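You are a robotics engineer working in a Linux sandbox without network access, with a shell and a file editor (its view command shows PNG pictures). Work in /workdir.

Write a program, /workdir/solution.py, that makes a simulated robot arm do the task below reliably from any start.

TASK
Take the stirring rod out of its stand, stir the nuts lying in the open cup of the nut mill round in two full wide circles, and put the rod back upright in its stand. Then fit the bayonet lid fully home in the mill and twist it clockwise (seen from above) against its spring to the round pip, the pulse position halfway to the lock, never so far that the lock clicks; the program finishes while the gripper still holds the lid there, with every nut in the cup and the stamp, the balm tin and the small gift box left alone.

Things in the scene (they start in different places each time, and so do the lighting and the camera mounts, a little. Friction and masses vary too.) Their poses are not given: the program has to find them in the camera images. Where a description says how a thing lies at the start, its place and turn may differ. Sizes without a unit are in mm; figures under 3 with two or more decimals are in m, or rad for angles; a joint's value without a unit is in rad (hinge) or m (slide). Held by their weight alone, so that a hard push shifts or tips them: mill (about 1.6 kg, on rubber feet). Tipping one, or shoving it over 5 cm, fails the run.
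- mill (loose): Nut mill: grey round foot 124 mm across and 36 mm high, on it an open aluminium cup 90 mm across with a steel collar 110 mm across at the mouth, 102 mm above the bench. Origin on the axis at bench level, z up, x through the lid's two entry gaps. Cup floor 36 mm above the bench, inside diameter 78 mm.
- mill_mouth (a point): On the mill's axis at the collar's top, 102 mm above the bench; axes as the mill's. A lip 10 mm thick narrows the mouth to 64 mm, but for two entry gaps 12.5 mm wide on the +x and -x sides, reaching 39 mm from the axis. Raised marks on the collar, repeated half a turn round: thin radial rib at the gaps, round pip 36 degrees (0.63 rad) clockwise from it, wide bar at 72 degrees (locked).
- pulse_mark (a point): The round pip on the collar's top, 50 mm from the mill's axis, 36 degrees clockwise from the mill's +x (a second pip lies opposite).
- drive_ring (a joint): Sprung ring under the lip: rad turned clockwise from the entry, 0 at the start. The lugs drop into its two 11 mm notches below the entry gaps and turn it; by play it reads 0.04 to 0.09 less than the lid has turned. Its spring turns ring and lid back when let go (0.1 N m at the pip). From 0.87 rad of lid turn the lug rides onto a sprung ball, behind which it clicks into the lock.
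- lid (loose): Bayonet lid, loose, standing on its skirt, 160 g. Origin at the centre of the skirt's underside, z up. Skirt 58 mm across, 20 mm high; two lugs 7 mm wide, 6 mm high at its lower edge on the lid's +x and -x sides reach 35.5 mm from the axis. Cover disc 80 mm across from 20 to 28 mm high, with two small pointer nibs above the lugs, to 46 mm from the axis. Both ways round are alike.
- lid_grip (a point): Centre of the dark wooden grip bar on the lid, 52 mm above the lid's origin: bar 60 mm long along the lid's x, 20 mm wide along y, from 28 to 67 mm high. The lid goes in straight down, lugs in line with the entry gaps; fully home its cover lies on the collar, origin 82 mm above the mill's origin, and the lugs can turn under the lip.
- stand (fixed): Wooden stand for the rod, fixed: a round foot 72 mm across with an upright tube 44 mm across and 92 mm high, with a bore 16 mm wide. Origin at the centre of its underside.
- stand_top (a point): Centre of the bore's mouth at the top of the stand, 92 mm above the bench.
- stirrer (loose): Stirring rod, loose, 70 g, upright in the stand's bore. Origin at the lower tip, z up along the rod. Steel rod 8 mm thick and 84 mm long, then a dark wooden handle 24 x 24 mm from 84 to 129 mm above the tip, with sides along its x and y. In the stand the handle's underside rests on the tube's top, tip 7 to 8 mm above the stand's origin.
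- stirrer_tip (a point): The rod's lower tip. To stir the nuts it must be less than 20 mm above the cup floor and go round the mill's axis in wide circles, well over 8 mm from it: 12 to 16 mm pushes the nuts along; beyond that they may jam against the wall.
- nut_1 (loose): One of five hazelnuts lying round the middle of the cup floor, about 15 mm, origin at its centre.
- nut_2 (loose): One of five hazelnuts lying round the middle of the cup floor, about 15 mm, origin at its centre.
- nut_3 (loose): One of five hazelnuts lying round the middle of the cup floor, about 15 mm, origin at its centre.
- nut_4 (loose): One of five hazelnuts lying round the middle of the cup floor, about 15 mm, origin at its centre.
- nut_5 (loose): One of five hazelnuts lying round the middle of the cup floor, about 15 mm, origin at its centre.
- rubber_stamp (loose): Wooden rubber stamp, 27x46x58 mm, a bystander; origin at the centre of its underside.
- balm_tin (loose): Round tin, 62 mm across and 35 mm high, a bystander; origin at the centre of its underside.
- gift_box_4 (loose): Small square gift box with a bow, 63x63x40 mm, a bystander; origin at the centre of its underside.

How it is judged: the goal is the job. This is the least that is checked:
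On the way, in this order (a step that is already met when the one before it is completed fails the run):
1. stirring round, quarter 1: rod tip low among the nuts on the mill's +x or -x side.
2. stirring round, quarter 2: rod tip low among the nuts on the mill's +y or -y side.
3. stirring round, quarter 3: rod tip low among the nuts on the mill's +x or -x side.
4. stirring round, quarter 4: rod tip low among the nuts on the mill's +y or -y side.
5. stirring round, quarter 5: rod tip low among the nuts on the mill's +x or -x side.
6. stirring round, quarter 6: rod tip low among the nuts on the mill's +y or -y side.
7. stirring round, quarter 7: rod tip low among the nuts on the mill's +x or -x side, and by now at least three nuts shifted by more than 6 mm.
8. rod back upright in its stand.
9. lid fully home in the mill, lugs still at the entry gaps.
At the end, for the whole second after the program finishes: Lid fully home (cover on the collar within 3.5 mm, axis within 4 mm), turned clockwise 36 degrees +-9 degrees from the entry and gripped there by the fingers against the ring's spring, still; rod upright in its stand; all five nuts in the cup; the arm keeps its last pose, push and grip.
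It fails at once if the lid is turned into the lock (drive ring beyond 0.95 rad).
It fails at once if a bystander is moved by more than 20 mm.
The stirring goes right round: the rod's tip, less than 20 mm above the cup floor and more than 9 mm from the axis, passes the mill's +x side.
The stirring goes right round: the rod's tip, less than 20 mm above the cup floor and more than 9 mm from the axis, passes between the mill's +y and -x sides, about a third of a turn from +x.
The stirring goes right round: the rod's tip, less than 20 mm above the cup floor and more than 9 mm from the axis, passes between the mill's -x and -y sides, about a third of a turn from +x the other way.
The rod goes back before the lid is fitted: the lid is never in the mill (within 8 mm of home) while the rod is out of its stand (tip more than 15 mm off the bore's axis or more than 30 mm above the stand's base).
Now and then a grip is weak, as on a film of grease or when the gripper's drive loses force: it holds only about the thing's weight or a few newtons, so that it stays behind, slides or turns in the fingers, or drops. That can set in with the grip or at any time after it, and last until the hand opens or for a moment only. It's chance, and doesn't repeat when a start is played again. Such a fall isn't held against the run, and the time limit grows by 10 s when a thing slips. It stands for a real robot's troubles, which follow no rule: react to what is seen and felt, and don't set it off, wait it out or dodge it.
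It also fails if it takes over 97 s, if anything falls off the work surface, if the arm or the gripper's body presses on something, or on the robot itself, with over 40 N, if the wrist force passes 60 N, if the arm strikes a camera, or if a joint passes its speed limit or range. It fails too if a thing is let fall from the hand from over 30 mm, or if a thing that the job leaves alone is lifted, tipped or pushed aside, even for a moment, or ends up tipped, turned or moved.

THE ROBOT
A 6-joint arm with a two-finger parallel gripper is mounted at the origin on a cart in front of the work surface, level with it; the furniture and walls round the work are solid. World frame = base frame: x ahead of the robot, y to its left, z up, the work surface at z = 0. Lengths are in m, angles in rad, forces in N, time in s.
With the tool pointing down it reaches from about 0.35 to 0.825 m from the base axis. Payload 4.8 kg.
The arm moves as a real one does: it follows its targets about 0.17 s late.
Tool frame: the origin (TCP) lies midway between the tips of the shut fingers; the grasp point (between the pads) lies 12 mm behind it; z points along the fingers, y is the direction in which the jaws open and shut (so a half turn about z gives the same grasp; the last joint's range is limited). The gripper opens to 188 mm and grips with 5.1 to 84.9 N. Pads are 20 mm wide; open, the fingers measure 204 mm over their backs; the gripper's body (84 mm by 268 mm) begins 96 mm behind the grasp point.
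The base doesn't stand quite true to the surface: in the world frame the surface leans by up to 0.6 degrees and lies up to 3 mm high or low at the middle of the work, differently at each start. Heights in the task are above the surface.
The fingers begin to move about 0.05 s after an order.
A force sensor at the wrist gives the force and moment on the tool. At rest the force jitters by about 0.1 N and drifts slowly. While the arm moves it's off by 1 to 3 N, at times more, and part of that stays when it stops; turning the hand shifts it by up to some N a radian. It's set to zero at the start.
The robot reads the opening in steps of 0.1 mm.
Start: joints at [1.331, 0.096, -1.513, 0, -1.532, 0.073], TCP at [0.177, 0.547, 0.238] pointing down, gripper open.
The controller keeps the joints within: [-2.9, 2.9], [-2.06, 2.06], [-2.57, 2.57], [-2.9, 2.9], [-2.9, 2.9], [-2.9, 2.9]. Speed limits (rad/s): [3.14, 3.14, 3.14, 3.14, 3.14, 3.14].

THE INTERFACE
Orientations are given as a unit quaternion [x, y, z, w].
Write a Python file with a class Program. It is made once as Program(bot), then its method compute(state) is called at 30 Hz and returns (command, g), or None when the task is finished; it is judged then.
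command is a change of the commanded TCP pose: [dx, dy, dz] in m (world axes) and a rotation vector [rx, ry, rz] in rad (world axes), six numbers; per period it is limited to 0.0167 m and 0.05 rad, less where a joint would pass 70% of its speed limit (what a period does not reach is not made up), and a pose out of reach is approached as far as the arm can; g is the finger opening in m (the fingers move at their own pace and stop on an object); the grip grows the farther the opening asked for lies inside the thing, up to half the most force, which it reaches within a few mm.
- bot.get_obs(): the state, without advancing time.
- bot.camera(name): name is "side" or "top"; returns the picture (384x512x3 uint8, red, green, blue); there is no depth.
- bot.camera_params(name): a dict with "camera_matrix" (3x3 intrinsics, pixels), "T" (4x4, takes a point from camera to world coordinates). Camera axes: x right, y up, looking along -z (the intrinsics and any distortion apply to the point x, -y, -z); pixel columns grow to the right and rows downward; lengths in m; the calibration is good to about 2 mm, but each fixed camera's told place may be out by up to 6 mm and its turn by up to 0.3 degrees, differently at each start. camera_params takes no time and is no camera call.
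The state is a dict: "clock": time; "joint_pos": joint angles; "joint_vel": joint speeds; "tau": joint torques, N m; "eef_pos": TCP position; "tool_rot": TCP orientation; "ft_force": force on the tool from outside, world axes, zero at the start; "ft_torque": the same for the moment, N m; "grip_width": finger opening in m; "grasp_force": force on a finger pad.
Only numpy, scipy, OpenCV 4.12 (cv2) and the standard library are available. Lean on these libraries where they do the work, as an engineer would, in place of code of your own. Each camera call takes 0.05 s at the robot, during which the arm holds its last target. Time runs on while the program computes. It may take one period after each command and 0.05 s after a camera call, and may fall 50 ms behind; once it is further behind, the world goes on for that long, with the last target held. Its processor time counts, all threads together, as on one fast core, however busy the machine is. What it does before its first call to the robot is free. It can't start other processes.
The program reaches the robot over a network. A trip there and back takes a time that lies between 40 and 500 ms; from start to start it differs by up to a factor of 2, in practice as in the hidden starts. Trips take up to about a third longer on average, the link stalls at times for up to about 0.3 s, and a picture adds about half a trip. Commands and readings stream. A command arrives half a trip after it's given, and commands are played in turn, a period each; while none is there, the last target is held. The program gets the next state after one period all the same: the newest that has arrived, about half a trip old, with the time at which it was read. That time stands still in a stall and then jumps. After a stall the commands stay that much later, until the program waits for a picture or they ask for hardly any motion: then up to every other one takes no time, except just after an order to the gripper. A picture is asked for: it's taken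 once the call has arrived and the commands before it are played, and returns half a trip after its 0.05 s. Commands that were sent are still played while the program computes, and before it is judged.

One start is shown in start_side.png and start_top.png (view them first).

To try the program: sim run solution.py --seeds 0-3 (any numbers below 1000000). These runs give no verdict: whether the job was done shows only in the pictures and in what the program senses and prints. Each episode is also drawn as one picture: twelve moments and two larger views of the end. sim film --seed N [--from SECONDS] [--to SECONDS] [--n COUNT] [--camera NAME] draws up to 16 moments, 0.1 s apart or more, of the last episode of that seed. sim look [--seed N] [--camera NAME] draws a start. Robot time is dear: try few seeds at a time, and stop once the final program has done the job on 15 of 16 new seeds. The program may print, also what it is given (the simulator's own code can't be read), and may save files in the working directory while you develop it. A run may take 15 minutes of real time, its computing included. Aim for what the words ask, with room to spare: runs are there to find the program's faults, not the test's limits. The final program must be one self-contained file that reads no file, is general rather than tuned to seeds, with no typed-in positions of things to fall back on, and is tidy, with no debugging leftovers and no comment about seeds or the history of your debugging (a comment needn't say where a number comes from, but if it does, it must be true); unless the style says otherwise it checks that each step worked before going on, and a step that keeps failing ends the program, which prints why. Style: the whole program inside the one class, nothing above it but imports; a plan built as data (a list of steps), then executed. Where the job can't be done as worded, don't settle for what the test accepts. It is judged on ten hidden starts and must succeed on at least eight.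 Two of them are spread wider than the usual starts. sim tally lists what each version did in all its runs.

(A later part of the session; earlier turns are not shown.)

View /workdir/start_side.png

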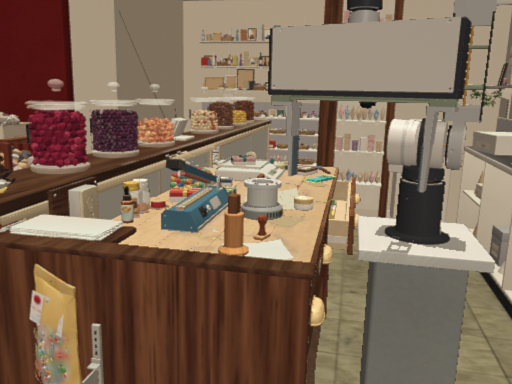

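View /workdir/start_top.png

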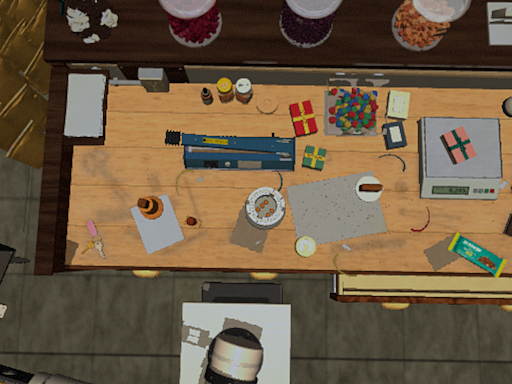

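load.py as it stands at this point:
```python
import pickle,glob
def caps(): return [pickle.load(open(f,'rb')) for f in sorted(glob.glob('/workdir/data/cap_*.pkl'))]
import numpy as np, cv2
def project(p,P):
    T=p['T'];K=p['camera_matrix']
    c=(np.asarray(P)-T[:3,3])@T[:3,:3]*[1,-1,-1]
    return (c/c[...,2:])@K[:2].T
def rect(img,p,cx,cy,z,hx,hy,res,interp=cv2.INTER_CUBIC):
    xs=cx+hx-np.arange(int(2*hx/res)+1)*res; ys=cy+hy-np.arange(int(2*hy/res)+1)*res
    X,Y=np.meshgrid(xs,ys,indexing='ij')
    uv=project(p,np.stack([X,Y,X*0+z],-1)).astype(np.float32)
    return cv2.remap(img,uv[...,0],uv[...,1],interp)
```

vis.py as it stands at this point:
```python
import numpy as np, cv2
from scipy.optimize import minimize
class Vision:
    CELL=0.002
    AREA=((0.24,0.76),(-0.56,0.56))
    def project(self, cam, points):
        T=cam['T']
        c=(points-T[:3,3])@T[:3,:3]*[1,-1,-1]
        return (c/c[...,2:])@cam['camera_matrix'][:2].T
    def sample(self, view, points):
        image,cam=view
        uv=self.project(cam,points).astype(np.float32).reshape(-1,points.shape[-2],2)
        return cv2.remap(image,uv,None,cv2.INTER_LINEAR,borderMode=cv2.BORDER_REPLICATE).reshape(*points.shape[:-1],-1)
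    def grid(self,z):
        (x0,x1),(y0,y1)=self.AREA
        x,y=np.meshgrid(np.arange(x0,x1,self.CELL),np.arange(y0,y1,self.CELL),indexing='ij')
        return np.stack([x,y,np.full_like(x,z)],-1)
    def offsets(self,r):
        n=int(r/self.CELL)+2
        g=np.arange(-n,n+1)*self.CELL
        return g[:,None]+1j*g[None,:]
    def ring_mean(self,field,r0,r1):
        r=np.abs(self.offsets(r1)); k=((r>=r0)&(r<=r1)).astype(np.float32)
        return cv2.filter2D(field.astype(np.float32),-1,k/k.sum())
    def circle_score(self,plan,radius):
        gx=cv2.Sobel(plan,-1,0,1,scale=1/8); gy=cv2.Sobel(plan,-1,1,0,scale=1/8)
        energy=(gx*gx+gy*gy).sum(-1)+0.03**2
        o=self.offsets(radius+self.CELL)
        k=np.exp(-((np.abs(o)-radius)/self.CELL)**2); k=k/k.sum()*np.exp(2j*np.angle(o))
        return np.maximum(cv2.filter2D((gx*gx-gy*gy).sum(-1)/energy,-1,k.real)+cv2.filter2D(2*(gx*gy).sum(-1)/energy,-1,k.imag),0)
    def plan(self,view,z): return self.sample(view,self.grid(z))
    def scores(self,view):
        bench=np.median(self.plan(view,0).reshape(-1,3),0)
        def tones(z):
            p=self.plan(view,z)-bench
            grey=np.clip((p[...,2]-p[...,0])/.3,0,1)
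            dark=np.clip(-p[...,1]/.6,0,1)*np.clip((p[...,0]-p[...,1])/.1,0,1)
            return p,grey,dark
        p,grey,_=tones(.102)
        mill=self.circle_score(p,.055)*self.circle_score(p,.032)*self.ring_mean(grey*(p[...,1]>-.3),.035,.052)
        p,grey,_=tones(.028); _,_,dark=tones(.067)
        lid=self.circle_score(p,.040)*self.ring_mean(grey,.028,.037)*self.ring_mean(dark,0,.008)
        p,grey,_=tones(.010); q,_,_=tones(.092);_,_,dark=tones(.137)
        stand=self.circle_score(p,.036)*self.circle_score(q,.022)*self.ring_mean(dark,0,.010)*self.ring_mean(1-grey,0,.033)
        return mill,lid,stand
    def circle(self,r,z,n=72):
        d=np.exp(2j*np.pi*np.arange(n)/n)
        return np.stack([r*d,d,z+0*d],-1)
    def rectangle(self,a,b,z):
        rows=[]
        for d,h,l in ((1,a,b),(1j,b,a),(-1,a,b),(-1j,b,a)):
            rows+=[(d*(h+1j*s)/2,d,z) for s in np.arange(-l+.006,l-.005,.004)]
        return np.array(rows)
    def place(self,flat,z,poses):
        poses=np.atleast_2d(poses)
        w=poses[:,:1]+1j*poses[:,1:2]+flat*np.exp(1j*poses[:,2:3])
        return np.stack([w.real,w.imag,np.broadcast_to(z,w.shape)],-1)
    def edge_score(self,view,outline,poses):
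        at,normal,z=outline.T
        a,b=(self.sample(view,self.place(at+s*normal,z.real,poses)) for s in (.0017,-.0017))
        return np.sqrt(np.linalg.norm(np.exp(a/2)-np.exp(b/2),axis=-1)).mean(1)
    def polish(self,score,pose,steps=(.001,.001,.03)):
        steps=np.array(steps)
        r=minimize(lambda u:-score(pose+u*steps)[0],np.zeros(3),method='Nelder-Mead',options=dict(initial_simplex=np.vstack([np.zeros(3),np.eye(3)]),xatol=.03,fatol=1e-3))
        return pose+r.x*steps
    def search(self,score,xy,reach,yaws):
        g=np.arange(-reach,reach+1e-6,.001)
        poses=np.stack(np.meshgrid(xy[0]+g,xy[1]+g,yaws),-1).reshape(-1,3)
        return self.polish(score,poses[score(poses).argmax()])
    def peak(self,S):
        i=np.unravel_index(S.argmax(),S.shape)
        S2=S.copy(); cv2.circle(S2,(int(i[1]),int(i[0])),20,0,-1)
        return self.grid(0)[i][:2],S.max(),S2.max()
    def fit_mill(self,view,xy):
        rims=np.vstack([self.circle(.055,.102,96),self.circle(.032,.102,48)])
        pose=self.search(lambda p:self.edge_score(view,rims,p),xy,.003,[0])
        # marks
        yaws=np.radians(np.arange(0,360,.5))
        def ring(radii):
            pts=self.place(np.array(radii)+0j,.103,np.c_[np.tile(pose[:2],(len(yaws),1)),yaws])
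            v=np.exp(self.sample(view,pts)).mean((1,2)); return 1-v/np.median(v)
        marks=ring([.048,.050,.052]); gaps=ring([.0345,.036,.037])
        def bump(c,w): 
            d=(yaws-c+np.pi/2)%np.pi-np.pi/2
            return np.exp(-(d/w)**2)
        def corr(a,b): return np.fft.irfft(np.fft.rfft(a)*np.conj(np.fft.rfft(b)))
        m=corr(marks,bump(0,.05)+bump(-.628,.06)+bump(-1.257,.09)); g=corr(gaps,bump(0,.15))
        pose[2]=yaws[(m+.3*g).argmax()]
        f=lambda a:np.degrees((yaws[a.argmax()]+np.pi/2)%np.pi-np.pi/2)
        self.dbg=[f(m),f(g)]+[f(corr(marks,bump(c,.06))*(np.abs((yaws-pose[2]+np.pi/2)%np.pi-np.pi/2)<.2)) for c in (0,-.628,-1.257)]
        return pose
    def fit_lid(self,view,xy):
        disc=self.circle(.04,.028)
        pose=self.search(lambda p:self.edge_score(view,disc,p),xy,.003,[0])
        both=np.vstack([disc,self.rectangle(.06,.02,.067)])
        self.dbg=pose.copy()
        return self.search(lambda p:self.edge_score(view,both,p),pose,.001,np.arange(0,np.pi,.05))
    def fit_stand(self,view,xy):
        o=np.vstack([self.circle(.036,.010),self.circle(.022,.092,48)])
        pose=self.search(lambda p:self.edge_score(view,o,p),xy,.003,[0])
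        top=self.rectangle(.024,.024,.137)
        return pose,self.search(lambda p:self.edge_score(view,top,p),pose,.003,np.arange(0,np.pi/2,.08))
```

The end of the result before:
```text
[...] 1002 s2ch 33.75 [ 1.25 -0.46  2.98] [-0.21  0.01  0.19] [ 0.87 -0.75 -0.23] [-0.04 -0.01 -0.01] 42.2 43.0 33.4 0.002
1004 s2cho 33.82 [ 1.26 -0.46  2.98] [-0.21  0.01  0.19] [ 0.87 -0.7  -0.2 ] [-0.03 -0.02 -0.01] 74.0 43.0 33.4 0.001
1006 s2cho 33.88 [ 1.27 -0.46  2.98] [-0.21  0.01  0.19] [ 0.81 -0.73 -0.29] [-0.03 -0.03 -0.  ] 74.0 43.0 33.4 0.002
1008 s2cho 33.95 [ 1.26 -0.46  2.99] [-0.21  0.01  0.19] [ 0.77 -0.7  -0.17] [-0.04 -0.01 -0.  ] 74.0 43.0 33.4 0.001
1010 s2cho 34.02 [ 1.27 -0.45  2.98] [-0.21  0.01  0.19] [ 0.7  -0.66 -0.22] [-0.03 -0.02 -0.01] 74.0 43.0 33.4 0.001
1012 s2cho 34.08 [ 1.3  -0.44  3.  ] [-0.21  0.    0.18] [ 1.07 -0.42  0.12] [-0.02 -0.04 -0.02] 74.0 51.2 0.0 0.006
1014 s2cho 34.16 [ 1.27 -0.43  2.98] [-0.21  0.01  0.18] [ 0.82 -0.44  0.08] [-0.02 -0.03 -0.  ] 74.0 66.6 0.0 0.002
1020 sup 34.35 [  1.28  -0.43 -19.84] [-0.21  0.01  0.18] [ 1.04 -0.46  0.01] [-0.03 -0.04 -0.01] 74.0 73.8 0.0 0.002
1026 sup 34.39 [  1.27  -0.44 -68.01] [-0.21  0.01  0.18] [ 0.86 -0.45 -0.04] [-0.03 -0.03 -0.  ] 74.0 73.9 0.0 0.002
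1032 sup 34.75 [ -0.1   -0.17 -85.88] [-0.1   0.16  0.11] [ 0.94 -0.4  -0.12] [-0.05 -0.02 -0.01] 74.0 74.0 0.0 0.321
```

```bash
cd /workdir; python3 -c "
from load import *
d=caps()[1]
im=cv2.resize(d['side'][0][130:280,100:340,::-1],None,fx=6,fy=6,interpolation=cv2.INTER_CUBIC)
for (x,y) in [(.68,.2),(.68,-.14),(.78,.05)]:
  for z in np.arange(0,.21,.02):
    u=(project(d['side_p'],[x,y,z])+.5-[100,130])*6
    cv2.circle(im,(int(u[0]),int(u[1])),3,(0,255,0),-1)
cv2.imwrite('pics/a.png',im)
def ray(p,uv):
  v=np.linalg.inv(p['camera_matrix'])@[*uv,1]; return p['T'][:3,3],p['T'][:3,:3]@(v*[1,-1,-1])
o,v=ray(d['top_p'],(183,146))
for z in (.1,.12,.14,.16): 
  P=o+v*(z-o[2])/v[2]; print(P,(project(d['side_p'],P)+.5-[100,130])*6)
"
```

View /workdir/pics/a.png

View /workdir/pics/film_17_0.png

```text
[0.62362712 0.18685382 0.1       ] [419.99480836 441.22142769]
[0.6187225  0.18362599 0.12      ] [431.54736097 393.63436516]
[0.61381787 0.18039816 0.14      ] [443.14092478 345.87837003]
[0.60891324 0.17717033 0.16      ] [454.77571857 297.95254112]
```

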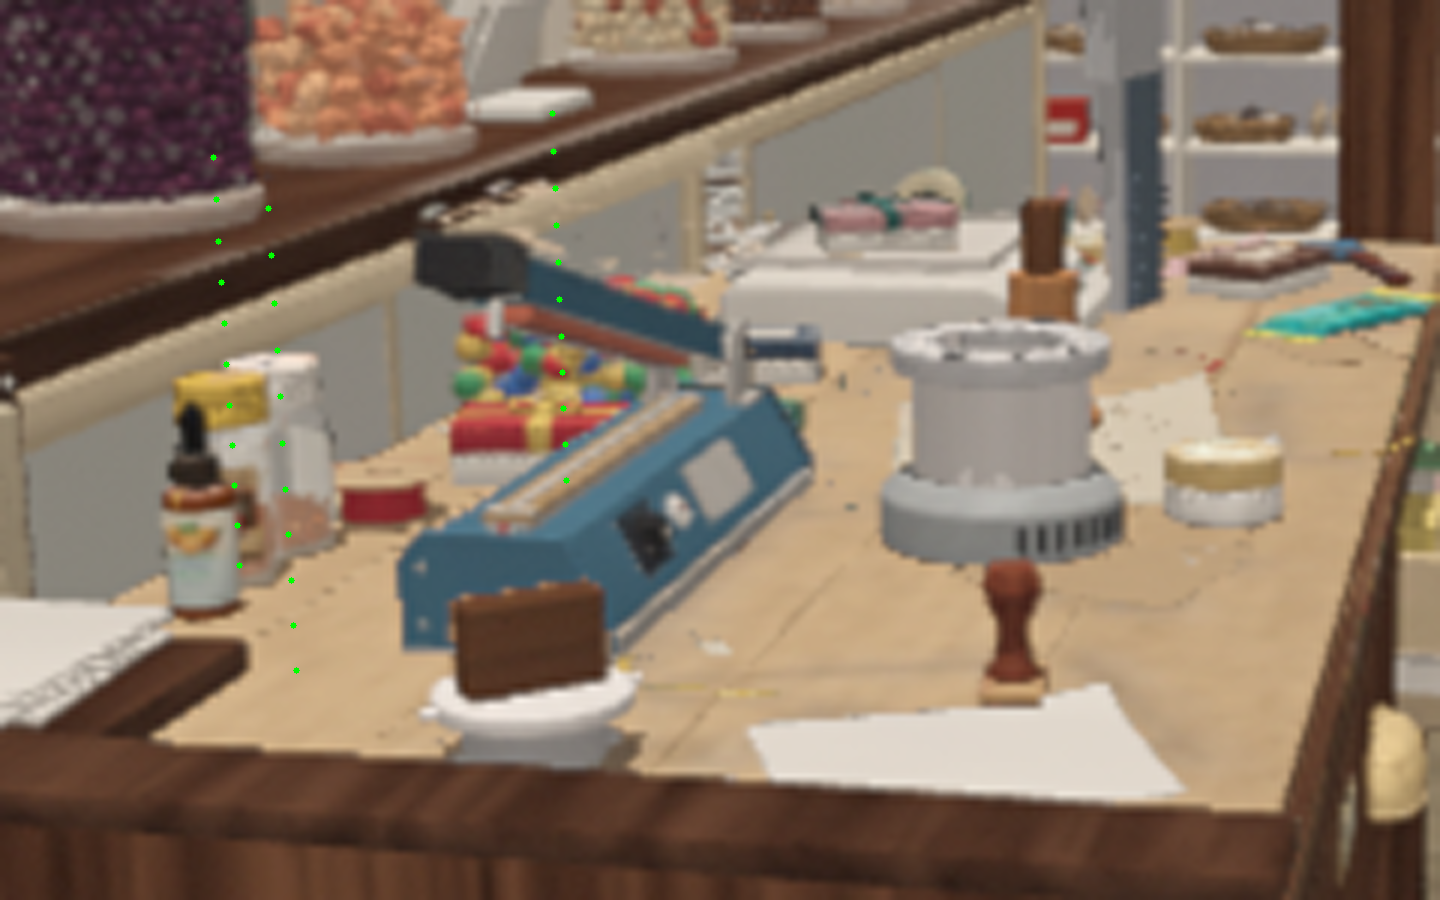

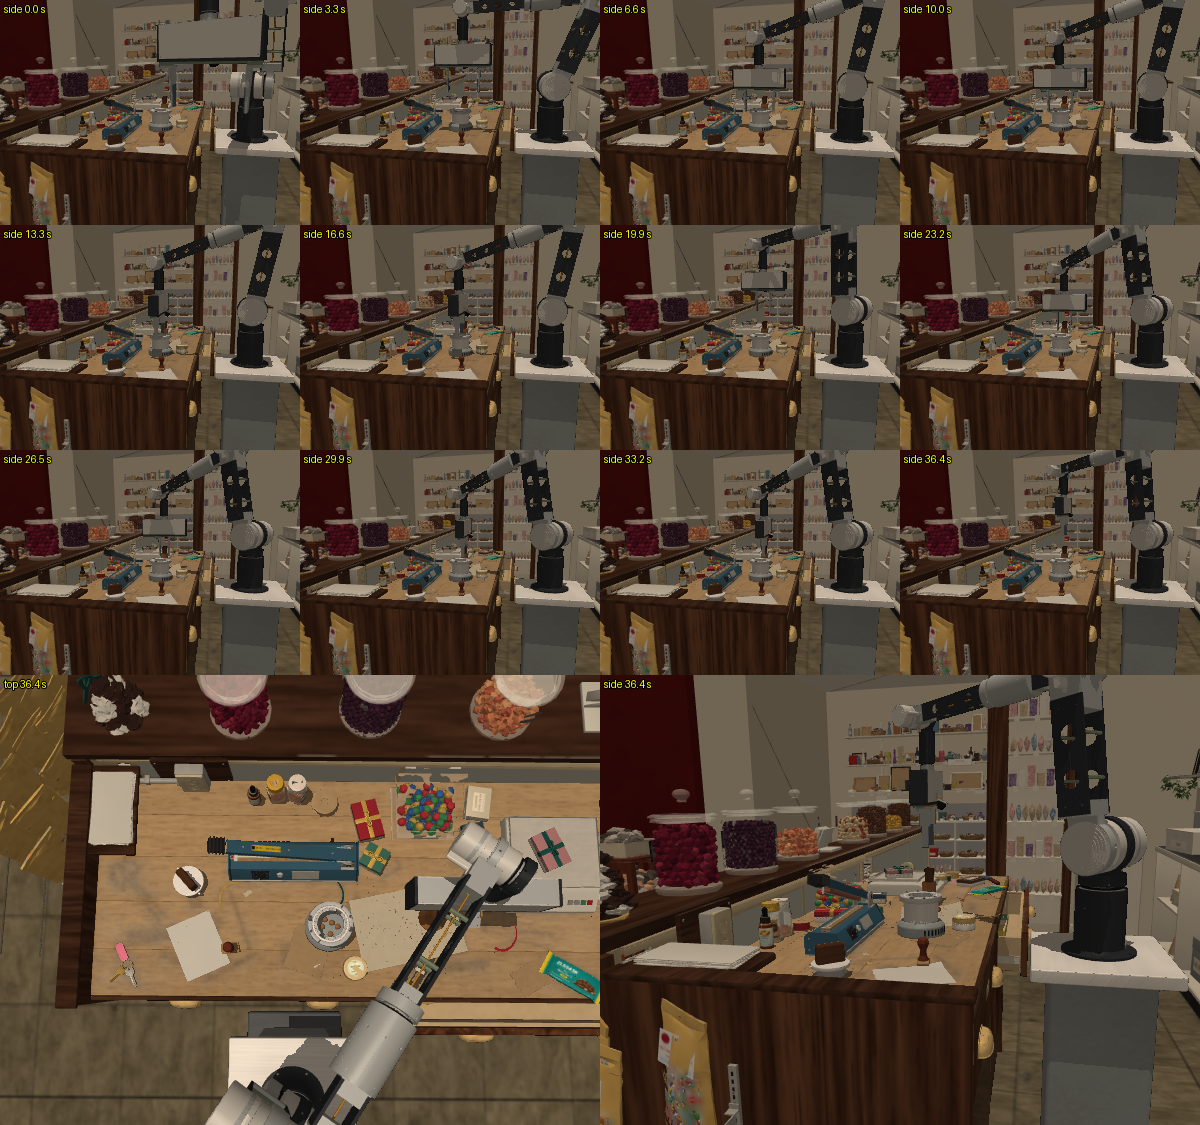

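```bash
cd /workdir; cat > solution.py <<'E'
import cv2
import numpy as np
from scipy.optimize import minimize
from scipy.spatial.transform import Rotation


class Program:
    """Stirs the nuts in the mill, puts the rod back, fits the lid and holds it at the pip."""

    RATE = 30
    START_TCP, START_YAW = (0.177, 0.547, 0.238), 1.258
    AREA = ((0.24, 0.76), (-0.56, 0.56))
    CELL = 0.002
    COLLAR_TOP, CUP_FLOOR, LID_HOME = 0.102, 0.036, 0.082
    STAND_TOP, HANDLE_TOP, SHAFT = 0.092, 0.137, 0.084
    COVER_TOP, BAR_TOP = 0.028, 0.067
    PIP = np.radians(36)
    TRAVEL_Z = 0.21

    class Setback(Exception):
        """A step did not work."""

    def __init__(self, bot):
        self.bot = bot
        self.aim = np.array(self.START_TCP)
        self.aim_rot = self.pointing_down(self.START_YAW)
        self.opening = 0.14
        self.held = None
        self.error = np.zeros(9)
        self.error_cov = np.diag(np.square([0.004] * 3 + [0.003] * 3 + [0.002, 0.006, 0.006]))
        self.plan = [
            (self.survey, self.survey),
            (self.gauge_mill, self.gauge_mill),
            (self.gauge_stand, self.gauge_stand),
            (self.take_rod, self.take_rod),
            (self.stir, None),
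            (self.return_rod, None),
            (self.take_lid, None),
            (self.fit_lid, None),
            (self.twist_lid, None),
        ]
        self.commands = self.execute()

    def compute(self, state):
        self.state = state
        self.pos = np.array(state["eef_pos"])
        self.force = np.array(state["ft_force"])
        self.width = state["grip_width"]
        command = next(self.commands, None)
        return None if command is None else (command, self.opening)

    def execute(self):
        for step, _ in self.plan:
            self.note(step.__name__)
            try:
                yield from step()
            except self.Setback as why:
                print(step.__name__, why)
                return
        self.note('done')

    def note(self, *a):
        print(round(self.state['clock'], 1), *a)

    # ---- steps

    def survey(self):
        view = self.look()
        mill, lid, stand = (self.best_spot(s) for s in self.score_maps(view))
        self.seen_mill = self.fit_mill(view, mill)
        self.seen_lid = self.fit_lid_pose(view, lid)
        self.seen_stand, self.handle_yaw = self.fit_stand(view, stand)
        self.first_view = view
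        self.note(self.seen_mill, self.seen_lid, self.seen_stand, self.handle_yaw)
        yield from ()

    def gauge_mill(self):
        seen = [*self.seen_mill[:2], self.COLLAR_TOP]
        top = self.corrected(seen)
        self.opening = 0.140
        yield from self.move(top + [0, 0, 0.06], np.pi / 2, via=[[*top[:2], self.TRAVEL_Z]])
        for yaw in (np.pi / 2, 0):
            self.opening = 0.138
            yield from self.move(top - [0, 0, 0.010], yaw, speed=0.15)
            axis, along = yield from self.feel_centre(0.1085)
            self.note('mill', (along - top @ axis) * 1e3)
            self.learn(seen, axis, along)
            top += axis * (along - top @ axis)
            self.opening = 0.138
        yield from self.move(top + [0, 0, 0.008])
        self.opening = 0.068
        yield from self.settle()
        top[2] = yield from self.touch_down(top, 0.008)
        self.learn(seen, np.array([0, 0, 1]), top[2])
        self.mill = top - [0, 0, self.COLLAR_TOP]
        self.note('mill', self.mill)

    def gauge_stand(self):
        seen = [*self.seen_stand[:2], self.STAND_TOP]
        top = self.corrected(seen)
        self.note('stand pred', top)
        first = self.nearest(self.handle_yaw, 0, np.pi / 2)
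        second = self.nearest(first + np.pi / 2, 0, np.pi)
        self.opening = 0.062
        yield from self.travel(top - [0, 0, 0.007], first, self.HANDLE_TOP + 0.025)
        for yaw in (first, second):
            yield from self.move(top - [0, 0, 0.007], yaw)
            axis, along = yield from self.feel_centre(0.0434)
            self.note('stand', (along - top @ axis) * 1e3)
            self.learn(seen, axis, along)
            top += axis * (along - top @ axis)
            self.opening = 0.058
        yield from self.move(top + [0, 0, 0.007])
        self.opening = 0.032
        yield from self.settle()
        top[2] = yield from self.touch_down(top, 0.008)
        self.learn(seen, np.array([0, 0, 1]), top[2])
        self.stand_top, self.rod_yaw = top, second
        self.note('stand', top)

    def take_rod(self):
        yield from self.move(self.stand_top + [0, 0, 0.003], self.rod_yaw)
        yield from self.grip(0.024)
        self.rod_offset = self.stand_top - [0, 0, self.SHAFT] - self.pos
        self.note('rod offset', self.rod_offset * 1e3, self.width)

    def stir(self):
        centre = self.mill + [0, 0, self.CUP_FLOOR + 0.007] - self.rod_offset
        yield from self.travel(centre + [0, 0, 0.012], self.rod_yaw, self.TRAVEL_Z + 0.01)
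        yield from self.move(centre, speed=0.02)
        radius, ticks = 0.015, 75
        for i in range(int(2.6 * ticks)):
            angle = 2 * np.pi * i / ticks
            r = radius * min(i / (0.3 * ticks), 1)
            yield self.step(centre + r * np.array([np.cos(angle), np.sin(angle), 0]))
        yield from self.move(centre, speed=0.05)

    def return_rod(self):
        mouth = self.stand_top - self.rod_offset
        yield from self.travel(mouth + [0, 0, 0.005], self.rod_yaw, self.TRAVEL_Z + 0.01)
        yield from self.settle()
        z = yield from self.descend(mouth, mouth[2] - 0.006)
        if z is not None:
            raise self.Setback("the rod missed the bore")
        seat = mouth - [0, 0, self.SHAFT]
        yield from self.move(seat + [0, 0, 0.003], speed=0.1)
        yield from self.settle()
        z = yield from self.touch_down(seat, 0.004)
        self.note('seat', (z - seat[2]) * 1e3)
        yield from self.release(0.05)

    def take_lid(self):
        cover = self.corrected([*self.seen_lid[:2], self.COVER_TOP])
        self.mill_yaw = self.nearest(self.seen_mill[2] - self.error[5] * -1, 0.3, np.pi)
        yaw = self.nearest(self.seen_lid[2], self.mill_yaw, np.pi)
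        self.opening = 0.04
        yield from self.travel(cover + [0, 0, 0.009], yaw, self.HANDLE_TOP + 0.025)
        yield from self.settle()
        z = yield from self.touch_down(cover, 0.01)
        self.note('cover', (z - cover[2]) * 1e3)
        cover[2] = z
        yield from self.move(cover + [0, 0, 0.004])
        yield from self.grip(0.020)
        self.lid_depth = self.pos[2] - z + self.COVER_TOP
        self.note('lid', (self.pos - cover) * 1e3, self.width)

    def fit_lid(self):
        home = self.mill + [0, 0, self.LID_HOME + self.lid_depth]
        yield from self.travel(home + [0, 0, 0.026], self.mill_yaw, home[2] + 0.05)
        yield from self.settle()
        z = yield from self.touch_down(home, 0.004)
        self.note('home', (z - home[2]) * 1e3, (self.pos - home) * 1e3)
        if z > home[2] + 0.0025:
            raise self.Setback("the lid did not go home")
        self.home = np.array([*home[:2], z])

    def twist_lid(self):
        yield from self.move(self.home + [0, 0, 0.0005])
        yield from self.settle()
        torque = self.state["ft_torque"][2]
        yield from self.move(self.aim, self.mill_yaw - self.PIP, turn=0.6)
        yield from self.settle()
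        self.note('twist', np.degrees(self.yaw() - self.mill_yaw), self.state["ft_torque"][2] - torque, self.force, self.width)

    # ---- motion

    @staticmethod
    def pointing_down(yaw):
        return Rotation.from_euler("xz", [np.pi, yaw])

    @staticmethod
    def nearest(angle, to, period):
        return to + (angle - to + period / 2) % period - period / 2

    def axes(self):
        return Rotation.from_quat(self.state["tool_rot"]).as_matrix().T

    def yaw(self):
        x = self.axes()[0]
        return np.arctan2(x[1], x[0])

    def step(self, pos, rot=None):
        if self.held is not None and self.width < self.held - 0.004:
            self.held = None
            raise self.Setback("the thing slipped out of the fingers")
        rot = self.aim_rot if rot is None else rot
        command = np.r_[pos - self.aim, (rot * self.aim_rot.inv()).as_rotvec()]
        self.aim, self.aim_rot = np.array(pos), rot
        return command

    def wait(self, seconds):
        for _ in range(round(seconds * self.RATE)):
            yield self.step(self.aim)

    def move(self, goal, yaw=None, via=(), speed=0.35, turn=1.4):
        points = np.array([self.aim, *via, goal])
        rot = self.aim_rot
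        spin = np.zeros(3) if yaw is None else (self.pointing_down(yaw) * rot.inv()).as_rotvec()
        marks = np.r_[0, np.cumsum(np.linalg.norm(np.diff(points, axis=0), axis=1) + 1e-9)]
        seconds = max(1.5 * marks[-1] / speed, 1.5 * np.linalg.norm(spin) / turn, np.sqrt(6 * marks[-1] / 1.2))
        for u in np.linspace(0, 1, int(seconds * self.RATE) + 2)[1:]:
            u = u * u * (3 - 2 * u)
            pos = np.array([np.interp(u * marks[-1], marks, c) for c in points.T])
            yield self.step(pos, Rotation.from_rotvec(u * spin) * rot)

    def travel(self, goal, yaw, height):
        yield from self.move([*self.aim[:2], height])
        yield from self.move([*goal[:2], height], yaw)
        yield from self.move(goal, speed=0.2)

    def settle(self):
        calm = 0
        for tick in range(2 * self.RATE):
            yield self.step(self.aim)
            still = np.abs(self.state["joint_vel"]).max() < 0.025 and np.linalg.norm(self.pos - self.aim) < 0.003
            fingers = self.held is not None or abs(self.width - self.opening) < 0.002
            calm = calm + 1 if still and fingers else 0
            if calm >= 3 and tick >= 6:
                return

    def feel_centre(self, diameter):
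        yield from self.settle()
        axis = self.axes()[1] * [1, 1, 0]
        pos, force = self.pos, self.force
        while True:
            self.opening = max(self.opening - 0.0004, diameter - 0.0005)
            yield self.step(self.aim)
            push = (self.pos - pos) @ axis / 0.001 + (self.force - force) @ axis / 1.5
            if abs(push) > 1 or self.width < diameter + 0.0003:
                self.note('feel', push, self.width, (self.force - force) @ axis)
                return axis, self.pos @ axis + np.sign(push) * max(self.width - diameter, 0) / 2

    def descend(self, over, lowest, lead=0.003):
        force = self.force[2]
        trim = self.aim[:2] - over[:2]
        for _ in range(8 * self.RATE):
            if self.force[2] - force > 4:
                z = self.pos[2]
                yield self.step([*self.aim[:2], z + 0.0005])
                return z
            if self.pos[2] < lowest + 0.001:
                return None
            trim = np.clip(trim + 0.04 * (over[:2] - self.pos[:2]), -0.002, 0.002)
            z = max(self.aim[2] - 0.0005, min(self.pos[2] - lead, self.aim[2]))
            yield self.step([*(over[:2] + trim), z])
        raise self.Setback("the arm does not follow")

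    def touch_down(self, spot, beyond):
        z = yield from self.descend(spot, spot[2] - beyond)
        if z is None:
            raise self.Setback("nothing was felt where expected")
        return z

    def grip(self, size):
        yield from self.settle()
        self.opening = size - 0.008
        for _ in range(2 * self.RATE):
            yield self.step(self.aim)
            if self.state["grasp_force"] > 20:
                break
        yield from self.wait(0.15)
        if abs(self.width - size) > 0.003:
            raise self.Setback("the grip missed")
        self.held = self.width

    def release(self, opening):
        self.held = None
        self.opening = opening
        yield from self.settle()

    # ---- camera error

    def error_jacobian(self, seen):
        ray = np.array(seen) - self.first_view[1]["T"][:3, 3]
        camera = np.c_[np.eye(3), np.cross(np.eye(3), ray).T, np.zeros((3, 3))]
        bench = np.r_[np.zeros(6), 1, seen[0] - np.mean(self.AREA[0]), seen[1]]
        return camera + np.outer(ray / ray[2], bench - camera[2])

    def corrected(self, seen):
        return np.array(seen) + self.error_jacobian(seen) @ self.error

    def learn(self, seen, axis, along):
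        row = axis @ self.error_jacobian(seen)
        gain = self.error_cov @ row / (row @ self.error_cov @ row + 0.0007 ** 2)
        self.error = self.error + gain * (along - axis @ self.corrected(seen))
        self.error_cov = self.error_cov - np.outer(gain, row @ self.error_cov)

    # ---- vision

    def look(self):
        return np.log(self.bot.camera("top").astype(np.float32) + 10), self.bot.camera_params("top")

    def best_spot(self, S):
        return self.peak(S)[0]

E
sed -n '/def project/,$p' vis.py | sed 's/def fit_lid(/def fit_lid_pose(/; s/def plan(/def flat(/; s/self\.plan(/self.flat(/g; s/def scores/def score_maps/' >> solution.py
cat > devtail.py <<'E'


import pickle, time
np.set_printoptions(precision=4, suppress=True, linewidth=200)
Base = Program
class Program(Base):
    def compute(self, state):
        if not hasattr(self, 'log'): self.log = []; self.tag = ''; self.pics = []
        r = Base.compute(self, state)
        self.log.append(dict(state, tag=self.tag, cmd=self.aim.copy(), cq=self.aim_rot.as_quat(), g=self.opening))
        if r is None:
            n = f'/workdir/data/log_{time.time_ns()}.pkl'
            pickle.dump((self.log, self.pics), open(n, 'wb')); print(n)
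        return r
    def note(self, *a):
        if len(a) == 1: self.tag = a[0]
        print(round(self.state['clock'], 1), *a)
E
cat > show.py <<'E'
import pickle,sys,numpy as np
from scipy.spatial.transform import Rotation as R
np.set_printoptions(precision=2,suppress=True,linewidth=200)
L,_=pickle.load(open(sys.argv[1],'rb')); a,b,n=float(sys.argv[2]),float(sys.argv[3]),int(sys.argv[4])
for s in [s for s in L if a<=s['clock']<=b][::n]:
  print(s['tag'][:8],round(s['clock'],2),np.round(s['eef_pos']*1e3,1),np.round((s['eef_pos']-s['cmd'])*1e3,1),np.round(s['ft_force'],1),s['ft_torque'],round(s['g']*1e3,1),round(s['grip_width']*1e3,1),round(s['grasp_force'],1))
E
cat solution.py devtail.py > dev.py; sim run dev.py --seeds 3
```

```text
seed 3: stopped at 97.01 s: out of time (97.01 s, 0.25 s of it while the program computed)
  peaks (forces smoothed over 0.04 s; joint_speed as a share of its limit): {'wrist_N': 2.26, 'joint_speed': 0.34}
  printed:
    0.0 survey
    0.0 [ 0.4499 -0.119   6.0127] [0.4149 0.2855 1.8143] [ 0.4811 -0.3872 -0.0014] [ 0.4801 -0.3865  1.3822]
    0.0 gauge_mill
seed 3 drawn, picture: /workdir/pics/film_18_3.png
1 run
```

View /workdir/pics/film_18_3.png

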